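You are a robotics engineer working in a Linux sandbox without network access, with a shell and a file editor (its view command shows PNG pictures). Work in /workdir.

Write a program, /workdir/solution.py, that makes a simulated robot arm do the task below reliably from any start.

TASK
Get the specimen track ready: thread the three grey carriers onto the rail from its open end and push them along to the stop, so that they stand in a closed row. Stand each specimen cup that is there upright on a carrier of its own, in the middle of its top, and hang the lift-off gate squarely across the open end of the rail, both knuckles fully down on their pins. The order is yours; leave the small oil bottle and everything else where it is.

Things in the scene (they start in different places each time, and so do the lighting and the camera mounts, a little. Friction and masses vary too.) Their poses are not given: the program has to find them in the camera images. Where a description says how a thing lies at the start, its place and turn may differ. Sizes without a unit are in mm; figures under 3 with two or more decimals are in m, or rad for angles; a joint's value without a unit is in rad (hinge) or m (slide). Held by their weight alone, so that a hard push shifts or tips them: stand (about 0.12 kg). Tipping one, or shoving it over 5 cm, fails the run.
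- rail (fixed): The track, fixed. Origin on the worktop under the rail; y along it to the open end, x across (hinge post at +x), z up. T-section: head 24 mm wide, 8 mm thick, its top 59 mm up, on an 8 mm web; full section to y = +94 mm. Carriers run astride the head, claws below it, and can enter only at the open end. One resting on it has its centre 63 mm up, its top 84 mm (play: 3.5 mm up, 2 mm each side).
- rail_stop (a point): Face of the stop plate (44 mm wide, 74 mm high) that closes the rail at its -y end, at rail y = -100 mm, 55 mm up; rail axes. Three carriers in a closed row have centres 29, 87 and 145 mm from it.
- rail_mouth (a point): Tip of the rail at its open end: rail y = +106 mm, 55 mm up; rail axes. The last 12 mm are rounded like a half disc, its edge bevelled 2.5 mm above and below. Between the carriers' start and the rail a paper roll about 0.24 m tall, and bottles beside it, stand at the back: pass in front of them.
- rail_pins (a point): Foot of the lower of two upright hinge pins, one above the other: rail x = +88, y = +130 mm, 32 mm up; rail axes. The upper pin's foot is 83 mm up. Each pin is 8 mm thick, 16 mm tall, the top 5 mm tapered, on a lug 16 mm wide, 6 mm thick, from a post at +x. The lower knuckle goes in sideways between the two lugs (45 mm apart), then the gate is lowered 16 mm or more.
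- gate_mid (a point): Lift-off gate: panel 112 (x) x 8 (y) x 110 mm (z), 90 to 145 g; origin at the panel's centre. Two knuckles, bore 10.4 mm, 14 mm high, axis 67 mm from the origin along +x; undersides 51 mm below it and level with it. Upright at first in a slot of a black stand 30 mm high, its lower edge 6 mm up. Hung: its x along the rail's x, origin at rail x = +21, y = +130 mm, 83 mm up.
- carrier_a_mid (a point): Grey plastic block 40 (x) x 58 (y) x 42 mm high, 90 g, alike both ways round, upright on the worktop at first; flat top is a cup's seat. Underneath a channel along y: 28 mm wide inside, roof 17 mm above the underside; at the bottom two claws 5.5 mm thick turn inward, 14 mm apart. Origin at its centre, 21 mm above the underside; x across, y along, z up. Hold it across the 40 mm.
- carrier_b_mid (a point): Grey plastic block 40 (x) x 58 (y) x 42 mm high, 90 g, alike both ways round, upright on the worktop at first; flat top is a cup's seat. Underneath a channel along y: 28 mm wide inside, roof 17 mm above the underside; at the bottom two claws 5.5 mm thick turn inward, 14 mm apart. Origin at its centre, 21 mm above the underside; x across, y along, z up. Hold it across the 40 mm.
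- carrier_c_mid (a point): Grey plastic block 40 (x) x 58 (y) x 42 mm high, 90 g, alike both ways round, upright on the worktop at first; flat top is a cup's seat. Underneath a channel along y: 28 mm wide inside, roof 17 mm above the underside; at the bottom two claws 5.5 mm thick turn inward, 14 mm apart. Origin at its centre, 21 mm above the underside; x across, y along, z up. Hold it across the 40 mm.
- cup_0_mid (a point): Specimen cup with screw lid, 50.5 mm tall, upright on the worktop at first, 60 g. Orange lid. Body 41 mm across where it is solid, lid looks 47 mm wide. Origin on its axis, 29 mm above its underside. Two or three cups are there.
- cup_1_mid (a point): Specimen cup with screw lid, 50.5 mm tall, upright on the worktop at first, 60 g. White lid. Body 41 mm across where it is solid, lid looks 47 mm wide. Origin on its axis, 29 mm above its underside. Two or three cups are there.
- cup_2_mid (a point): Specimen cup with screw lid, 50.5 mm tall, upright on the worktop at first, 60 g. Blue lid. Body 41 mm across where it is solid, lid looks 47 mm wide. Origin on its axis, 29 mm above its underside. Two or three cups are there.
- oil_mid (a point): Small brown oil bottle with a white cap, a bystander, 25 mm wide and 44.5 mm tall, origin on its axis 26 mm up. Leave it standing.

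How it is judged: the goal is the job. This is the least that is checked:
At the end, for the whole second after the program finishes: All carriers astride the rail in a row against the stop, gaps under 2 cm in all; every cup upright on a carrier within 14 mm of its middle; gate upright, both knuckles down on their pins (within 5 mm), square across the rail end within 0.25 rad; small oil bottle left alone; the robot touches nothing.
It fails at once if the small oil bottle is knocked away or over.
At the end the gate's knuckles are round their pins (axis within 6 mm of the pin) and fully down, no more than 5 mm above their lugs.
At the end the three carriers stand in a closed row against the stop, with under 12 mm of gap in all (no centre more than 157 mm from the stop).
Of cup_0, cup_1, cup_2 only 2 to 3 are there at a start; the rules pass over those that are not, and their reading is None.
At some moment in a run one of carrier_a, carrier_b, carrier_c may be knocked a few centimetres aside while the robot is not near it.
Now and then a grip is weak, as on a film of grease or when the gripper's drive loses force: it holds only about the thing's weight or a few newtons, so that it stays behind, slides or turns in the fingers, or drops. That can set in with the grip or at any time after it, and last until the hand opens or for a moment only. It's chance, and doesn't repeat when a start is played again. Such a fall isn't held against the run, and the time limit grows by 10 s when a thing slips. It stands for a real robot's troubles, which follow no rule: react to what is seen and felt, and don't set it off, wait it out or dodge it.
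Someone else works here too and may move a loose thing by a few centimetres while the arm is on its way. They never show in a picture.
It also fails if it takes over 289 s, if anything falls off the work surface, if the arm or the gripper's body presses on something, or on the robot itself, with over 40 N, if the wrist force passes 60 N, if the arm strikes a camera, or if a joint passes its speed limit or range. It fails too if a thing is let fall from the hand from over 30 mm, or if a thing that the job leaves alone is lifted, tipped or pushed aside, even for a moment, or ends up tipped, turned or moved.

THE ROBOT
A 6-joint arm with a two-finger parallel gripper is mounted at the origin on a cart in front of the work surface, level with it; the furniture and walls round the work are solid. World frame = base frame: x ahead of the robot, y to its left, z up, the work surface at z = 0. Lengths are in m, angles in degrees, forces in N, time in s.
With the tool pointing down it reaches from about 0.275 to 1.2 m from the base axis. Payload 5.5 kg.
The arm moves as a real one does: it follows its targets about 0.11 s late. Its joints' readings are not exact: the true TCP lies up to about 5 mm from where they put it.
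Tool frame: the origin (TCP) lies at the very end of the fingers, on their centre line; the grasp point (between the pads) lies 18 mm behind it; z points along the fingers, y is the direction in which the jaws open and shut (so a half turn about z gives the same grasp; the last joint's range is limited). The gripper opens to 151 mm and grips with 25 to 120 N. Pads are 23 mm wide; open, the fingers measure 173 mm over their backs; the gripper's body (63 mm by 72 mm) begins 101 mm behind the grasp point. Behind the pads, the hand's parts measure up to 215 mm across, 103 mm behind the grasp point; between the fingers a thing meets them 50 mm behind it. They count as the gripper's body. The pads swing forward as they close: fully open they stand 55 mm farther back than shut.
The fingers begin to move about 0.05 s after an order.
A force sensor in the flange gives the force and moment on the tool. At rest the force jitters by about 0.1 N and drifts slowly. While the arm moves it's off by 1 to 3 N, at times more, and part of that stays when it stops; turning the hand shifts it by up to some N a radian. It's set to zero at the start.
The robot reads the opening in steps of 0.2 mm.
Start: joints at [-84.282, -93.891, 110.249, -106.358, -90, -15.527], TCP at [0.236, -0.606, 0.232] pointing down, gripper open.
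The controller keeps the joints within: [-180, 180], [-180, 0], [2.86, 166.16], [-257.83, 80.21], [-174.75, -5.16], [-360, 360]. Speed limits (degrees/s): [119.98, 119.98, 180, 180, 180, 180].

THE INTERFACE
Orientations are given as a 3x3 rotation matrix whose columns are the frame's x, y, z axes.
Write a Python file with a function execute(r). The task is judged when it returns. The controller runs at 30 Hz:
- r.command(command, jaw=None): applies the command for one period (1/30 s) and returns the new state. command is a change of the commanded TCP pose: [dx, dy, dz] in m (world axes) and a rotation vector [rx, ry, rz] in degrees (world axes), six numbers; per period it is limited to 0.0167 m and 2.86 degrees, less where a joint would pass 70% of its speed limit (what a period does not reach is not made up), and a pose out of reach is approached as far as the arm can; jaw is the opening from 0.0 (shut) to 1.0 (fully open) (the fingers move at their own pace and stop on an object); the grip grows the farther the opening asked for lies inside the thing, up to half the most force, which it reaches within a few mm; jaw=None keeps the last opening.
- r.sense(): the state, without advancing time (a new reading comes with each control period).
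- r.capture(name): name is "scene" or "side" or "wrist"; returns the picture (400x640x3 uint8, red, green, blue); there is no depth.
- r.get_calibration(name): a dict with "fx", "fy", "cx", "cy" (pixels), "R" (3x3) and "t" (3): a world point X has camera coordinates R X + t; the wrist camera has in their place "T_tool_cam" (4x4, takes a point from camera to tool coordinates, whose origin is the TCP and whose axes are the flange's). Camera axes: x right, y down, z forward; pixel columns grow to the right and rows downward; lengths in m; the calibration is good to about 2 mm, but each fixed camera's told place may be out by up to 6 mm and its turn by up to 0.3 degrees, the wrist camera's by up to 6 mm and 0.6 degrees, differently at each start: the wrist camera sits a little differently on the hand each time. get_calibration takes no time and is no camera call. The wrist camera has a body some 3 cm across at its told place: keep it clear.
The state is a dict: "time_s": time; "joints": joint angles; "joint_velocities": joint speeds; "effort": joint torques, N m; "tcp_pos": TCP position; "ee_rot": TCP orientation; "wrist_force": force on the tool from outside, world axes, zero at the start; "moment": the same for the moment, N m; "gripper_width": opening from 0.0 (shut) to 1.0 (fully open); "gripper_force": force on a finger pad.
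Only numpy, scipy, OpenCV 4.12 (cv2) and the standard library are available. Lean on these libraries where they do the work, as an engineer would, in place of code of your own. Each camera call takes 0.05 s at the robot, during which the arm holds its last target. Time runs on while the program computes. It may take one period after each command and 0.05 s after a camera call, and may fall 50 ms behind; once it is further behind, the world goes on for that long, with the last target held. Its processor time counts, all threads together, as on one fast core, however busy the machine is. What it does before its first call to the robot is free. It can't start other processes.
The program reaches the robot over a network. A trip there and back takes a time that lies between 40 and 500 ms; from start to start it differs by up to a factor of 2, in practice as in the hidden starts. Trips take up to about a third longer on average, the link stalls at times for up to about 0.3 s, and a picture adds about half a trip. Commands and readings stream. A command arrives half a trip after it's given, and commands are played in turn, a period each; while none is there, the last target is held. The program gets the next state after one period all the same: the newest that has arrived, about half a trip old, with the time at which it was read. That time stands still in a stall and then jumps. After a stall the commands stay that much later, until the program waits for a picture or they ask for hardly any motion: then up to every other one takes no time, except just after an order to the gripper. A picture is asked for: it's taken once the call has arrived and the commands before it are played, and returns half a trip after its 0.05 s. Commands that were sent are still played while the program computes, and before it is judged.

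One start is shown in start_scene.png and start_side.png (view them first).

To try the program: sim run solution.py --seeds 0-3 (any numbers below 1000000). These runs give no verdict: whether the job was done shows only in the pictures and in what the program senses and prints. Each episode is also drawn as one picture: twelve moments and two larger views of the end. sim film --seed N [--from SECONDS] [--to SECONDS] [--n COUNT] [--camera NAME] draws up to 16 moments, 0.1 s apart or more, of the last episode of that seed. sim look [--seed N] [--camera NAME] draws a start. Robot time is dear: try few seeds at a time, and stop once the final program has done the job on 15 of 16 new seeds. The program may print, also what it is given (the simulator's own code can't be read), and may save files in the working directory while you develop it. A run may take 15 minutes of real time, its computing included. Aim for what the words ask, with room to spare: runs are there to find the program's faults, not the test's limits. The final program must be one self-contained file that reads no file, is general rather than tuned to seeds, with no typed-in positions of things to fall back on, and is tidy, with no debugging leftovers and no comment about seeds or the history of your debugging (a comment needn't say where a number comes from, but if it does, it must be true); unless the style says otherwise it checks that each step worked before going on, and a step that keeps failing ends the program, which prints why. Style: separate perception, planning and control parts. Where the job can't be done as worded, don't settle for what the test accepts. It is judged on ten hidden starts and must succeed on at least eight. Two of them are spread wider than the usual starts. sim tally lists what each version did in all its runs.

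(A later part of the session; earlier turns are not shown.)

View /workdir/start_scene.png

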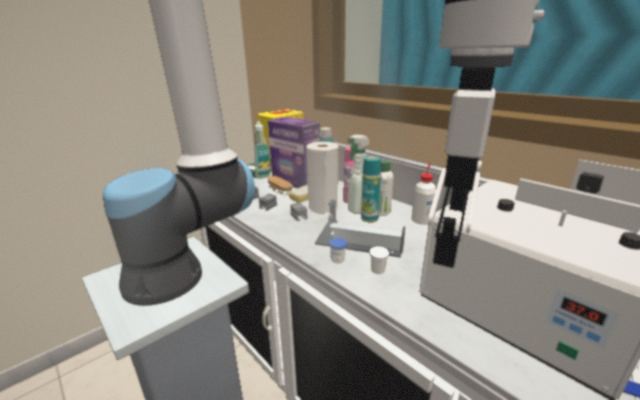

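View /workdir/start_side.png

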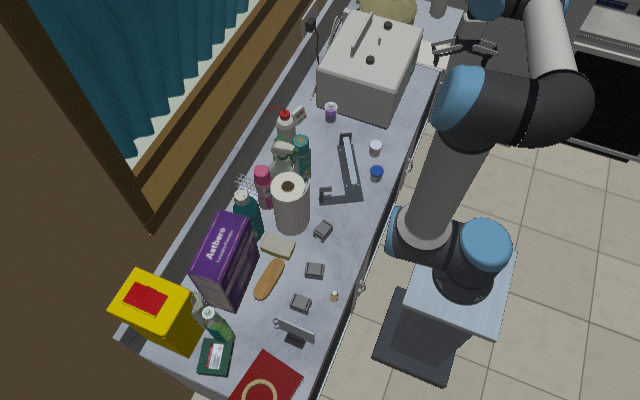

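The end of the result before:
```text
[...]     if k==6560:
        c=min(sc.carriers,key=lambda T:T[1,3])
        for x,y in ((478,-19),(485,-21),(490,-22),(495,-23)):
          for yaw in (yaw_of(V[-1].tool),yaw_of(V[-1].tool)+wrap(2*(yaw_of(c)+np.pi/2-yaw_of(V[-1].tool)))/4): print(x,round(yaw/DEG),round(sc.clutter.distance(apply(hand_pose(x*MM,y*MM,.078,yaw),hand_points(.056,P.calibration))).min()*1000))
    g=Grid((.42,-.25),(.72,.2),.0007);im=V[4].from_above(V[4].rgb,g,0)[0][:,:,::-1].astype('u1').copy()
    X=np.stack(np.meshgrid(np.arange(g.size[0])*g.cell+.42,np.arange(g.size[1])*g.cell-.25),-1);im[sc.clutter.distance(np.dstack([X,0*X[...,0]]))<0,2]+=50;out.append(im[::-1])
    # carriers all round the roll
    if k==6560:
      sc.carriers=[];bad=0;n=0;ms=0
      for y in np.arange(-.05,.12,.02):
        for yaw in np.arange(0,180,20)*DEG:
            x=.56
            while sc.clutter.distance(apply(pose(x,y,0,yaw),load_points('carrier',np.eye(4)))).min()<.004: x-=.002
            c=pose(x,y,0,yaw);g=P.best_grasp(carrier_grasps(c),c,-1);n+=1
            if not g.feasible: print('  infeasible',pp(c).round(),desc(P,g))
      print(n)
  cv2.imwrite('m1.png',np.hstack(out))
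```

View /workdir/start_scene.png

```bash
cd /workdir && sim tally | tail -40; ls d pics | head -80; cat t11.py t12.py slips.py
```

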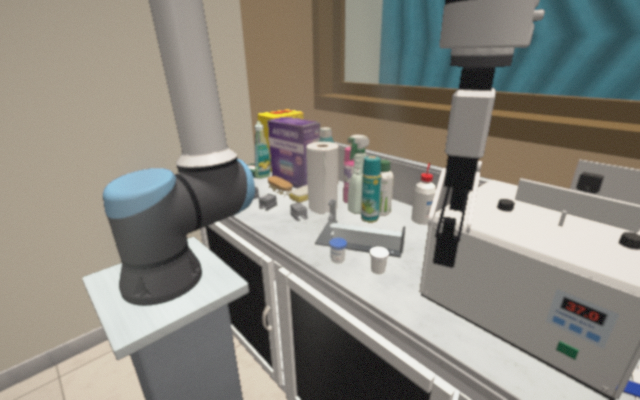

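```text
versions 1-2: 2 runs
version 3, p2.py: 7 runs, on seeds 10-13,15-16,23; peak wrist force 4 N, highest fall 0 mm, largest shift of a thing to be left alone 0 mm
version 4, p2.py: 4 runs, on seeds 10,12,15,23; peak wrist force 4 N, highest fall 0 mm, largest shift of a thing to be left alone 0 mm
version 5, dev.py: 1 runs, on seeds 1; peak wrist force 71 N, highest fall 0 mm, largest shift of a thing to be left alone 0 mm
version 6, dev.py: 1 runs, on seeds 1; peak wrist force 14 N, highest fall 0 mm, largest shift of a thing to be left alone 0 mm
version 7, dev.py: 2 runs, on seeds 1-2; peak wrist force 70 N, highest fall 0 mm, largest shift of a thing to be left alone 0 mm
version 8, dev.py: 2 runs, on seeds 1-2; peak wrist force 33 N, highest fall 0 mm, largest shift of a thing to be left alone 0 mm
version 9, dev.py: 4 runs, on seeds 3-6; peak wrist force 43 N, highest fall 0 mm, largest shift of a thing to be left alone 0 mm
version 10, dev.py: 3 runs, on seeds 10-12; peak wrist force 75 N, highest fall 39 mm, largest shift of a thing to be left alone 0 mm
version 11, dev.py: 3 runs, on seeds 10-12; peak wrist force 2 N, highest fall 0 mm, largest shift of a thing to be left alone 0 mm
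version 12, dev.py: 3 runs, on seeds 10-12; peak wrist force 35 N, highest fall 76 mm, largest shift of a thing to be left alone 0 mm
version 13, dev.py: 8 runs, on seeds 40-47; peak wrist force 18 N, highest fall 7 mm, largest shift of a thing to be left alone 0 mm
version 14, dev2.py: 1 runs, on seeds 16; peak wrist force 14 N, highest fall 1 mm, largest shift of a thing to be left alone 0 mm
The program as it stands hasn't run.
d:
p0.pkl
p1.pkl
run1794.pkl
run2524.pkl
run3200.pkl
run3530.pkl
run3561.pkl
run5649.pkl
run5812.pkl
run5820.pkl
run589.pkl
run6079.pkl
run6560.pkl
run6745.pkl
run8299.pkl
run8419.pkl
run8639.pkl
run9252.pkl
run9492.pkl
run9706.pkl
shut.png
v10.pkl
v12.pkl
v15.pkl
v16.pkl
v23.pkl
x1.npy

pics:
film_10_10.png
film_11_12.png
film_12_15.png
film_13_23.png
film_14_1.png
film_15_1.png
film_17_1.png
film_17_2.png
film_19_1.png
film_19_2.png
film_1_1.png
film_23_3.png
film_23_4.png
film_23_5.png
film_23_6.png
film_26_10.png
film_26_11.png
film_26_12.png
film_29_10.png
film_29_11.png
film_29_12.png
film_2_1.png
film_32_10.png
film_32_11.png
film_32_12.png
film_40_40.png
film_40_41.png
film_40_42.png
film_40_43.png
film_40_44.png
film_40_45.png
film_40_46.png
film_40_47.png
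film_41_16.png
film_6_10.png
film_6_11.png
film_6_12.png
film_6_13.png
film_7_15.png
film_8_23.png
film_9_16.png
look_1.png
look_10.png
look_11.png
look_12.png
look_13.png
look_14.png
look_15.png
look_16.png
look_17.png
exec(open('t10.py').read().split("if __name__")[0])
out=[]
for f in glob.glob('d/run*.pkl'):
  k=int(f[5:-4])
  try: log,V,S,sc,P=scene_of(k)
  except Exception as e: print(k,repr(e));continue
  print(k,P.calibration.errors*1000,np.array([Fit(RAIL,sc.rail,[v],spread((0,0,0),(0,0,0)),(2,)).support for v in V[:5]]))
  out.append(np.clip(128+sc.clutter.distances*3000,0,255).astype('u1')[::-1]//2+(sc.clutter.distances[::-1]>0).astype('u1')*100)
cv2.imwrite('m1.png',np.hstack(out))
exec(open('lib.py').read())
log,V,S=loadrun(6745);views=V[:5]
def search(view, grid, turns): return search_plane(view, RAIL_BASE, 3 * MM, grid, turns * DEG, 1, 0.03)[0]
R=[search(view, search_grid(view, 4 * MM), np.arange(0, 360, 3)) for view in views];print([(round(a,2),pp(b)) for a,b in R])
rough=max(R,key=lambda f:f[0])[1]
turns = yaw_of(rough) / DEG + np.arange(-4, 4.1, 1);nearby = Grid(rough[:2, 3] - 0.03, rough[:2, 3] + 0.03, 2 * MM)
fits = [Fit(RAIL, search(view, nearby, turns)[1], [view], spread((5, 5, 5), (0.5, 0.5, 1)), (6, 4, 3, 2)) for view in views]
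print([(round(f.support,2),pp(f.pose)) for f in fits])
T,s=calibrate(V[0].calibration,views,RAIL,[f.pose for f in fits]);print(pp(T),s,V[0].calibration.errors*1000)
exec(open('lib.py').read())
import sys
n=0;ev=[]
for k in sys.argv[1:]:
    log,V,S=loadrun(k);i=0;f=S[:,8];w=S[:,7]
    while i<len(S):
        if f[i]>45:
            j=i
            while j<len(S) and w[j]<w[i]+5 and w[j]>w[i]-7: j+=1
            lo=[m for m in range(i,j-2) if f[m]<30 and f[m+1]<30 and f[m+2]<30 and w[m+2]<w[i]+3.2]
            n+=1
            if lo: print(k,'t %.1f w %.0f onset %.2f dz %.0f hold %.1f'%(S[i,0],w[i],S[lo[0],0]-S[i,0],S[lo[0],3]-S[i,3],S[j-1,0]-S[i,0]),'fmin',np.median(f[lo]).round(1),'dur %.1f'%(len(lo)/30))
            i=j+10
        i+=1
print(n,'grips')
```

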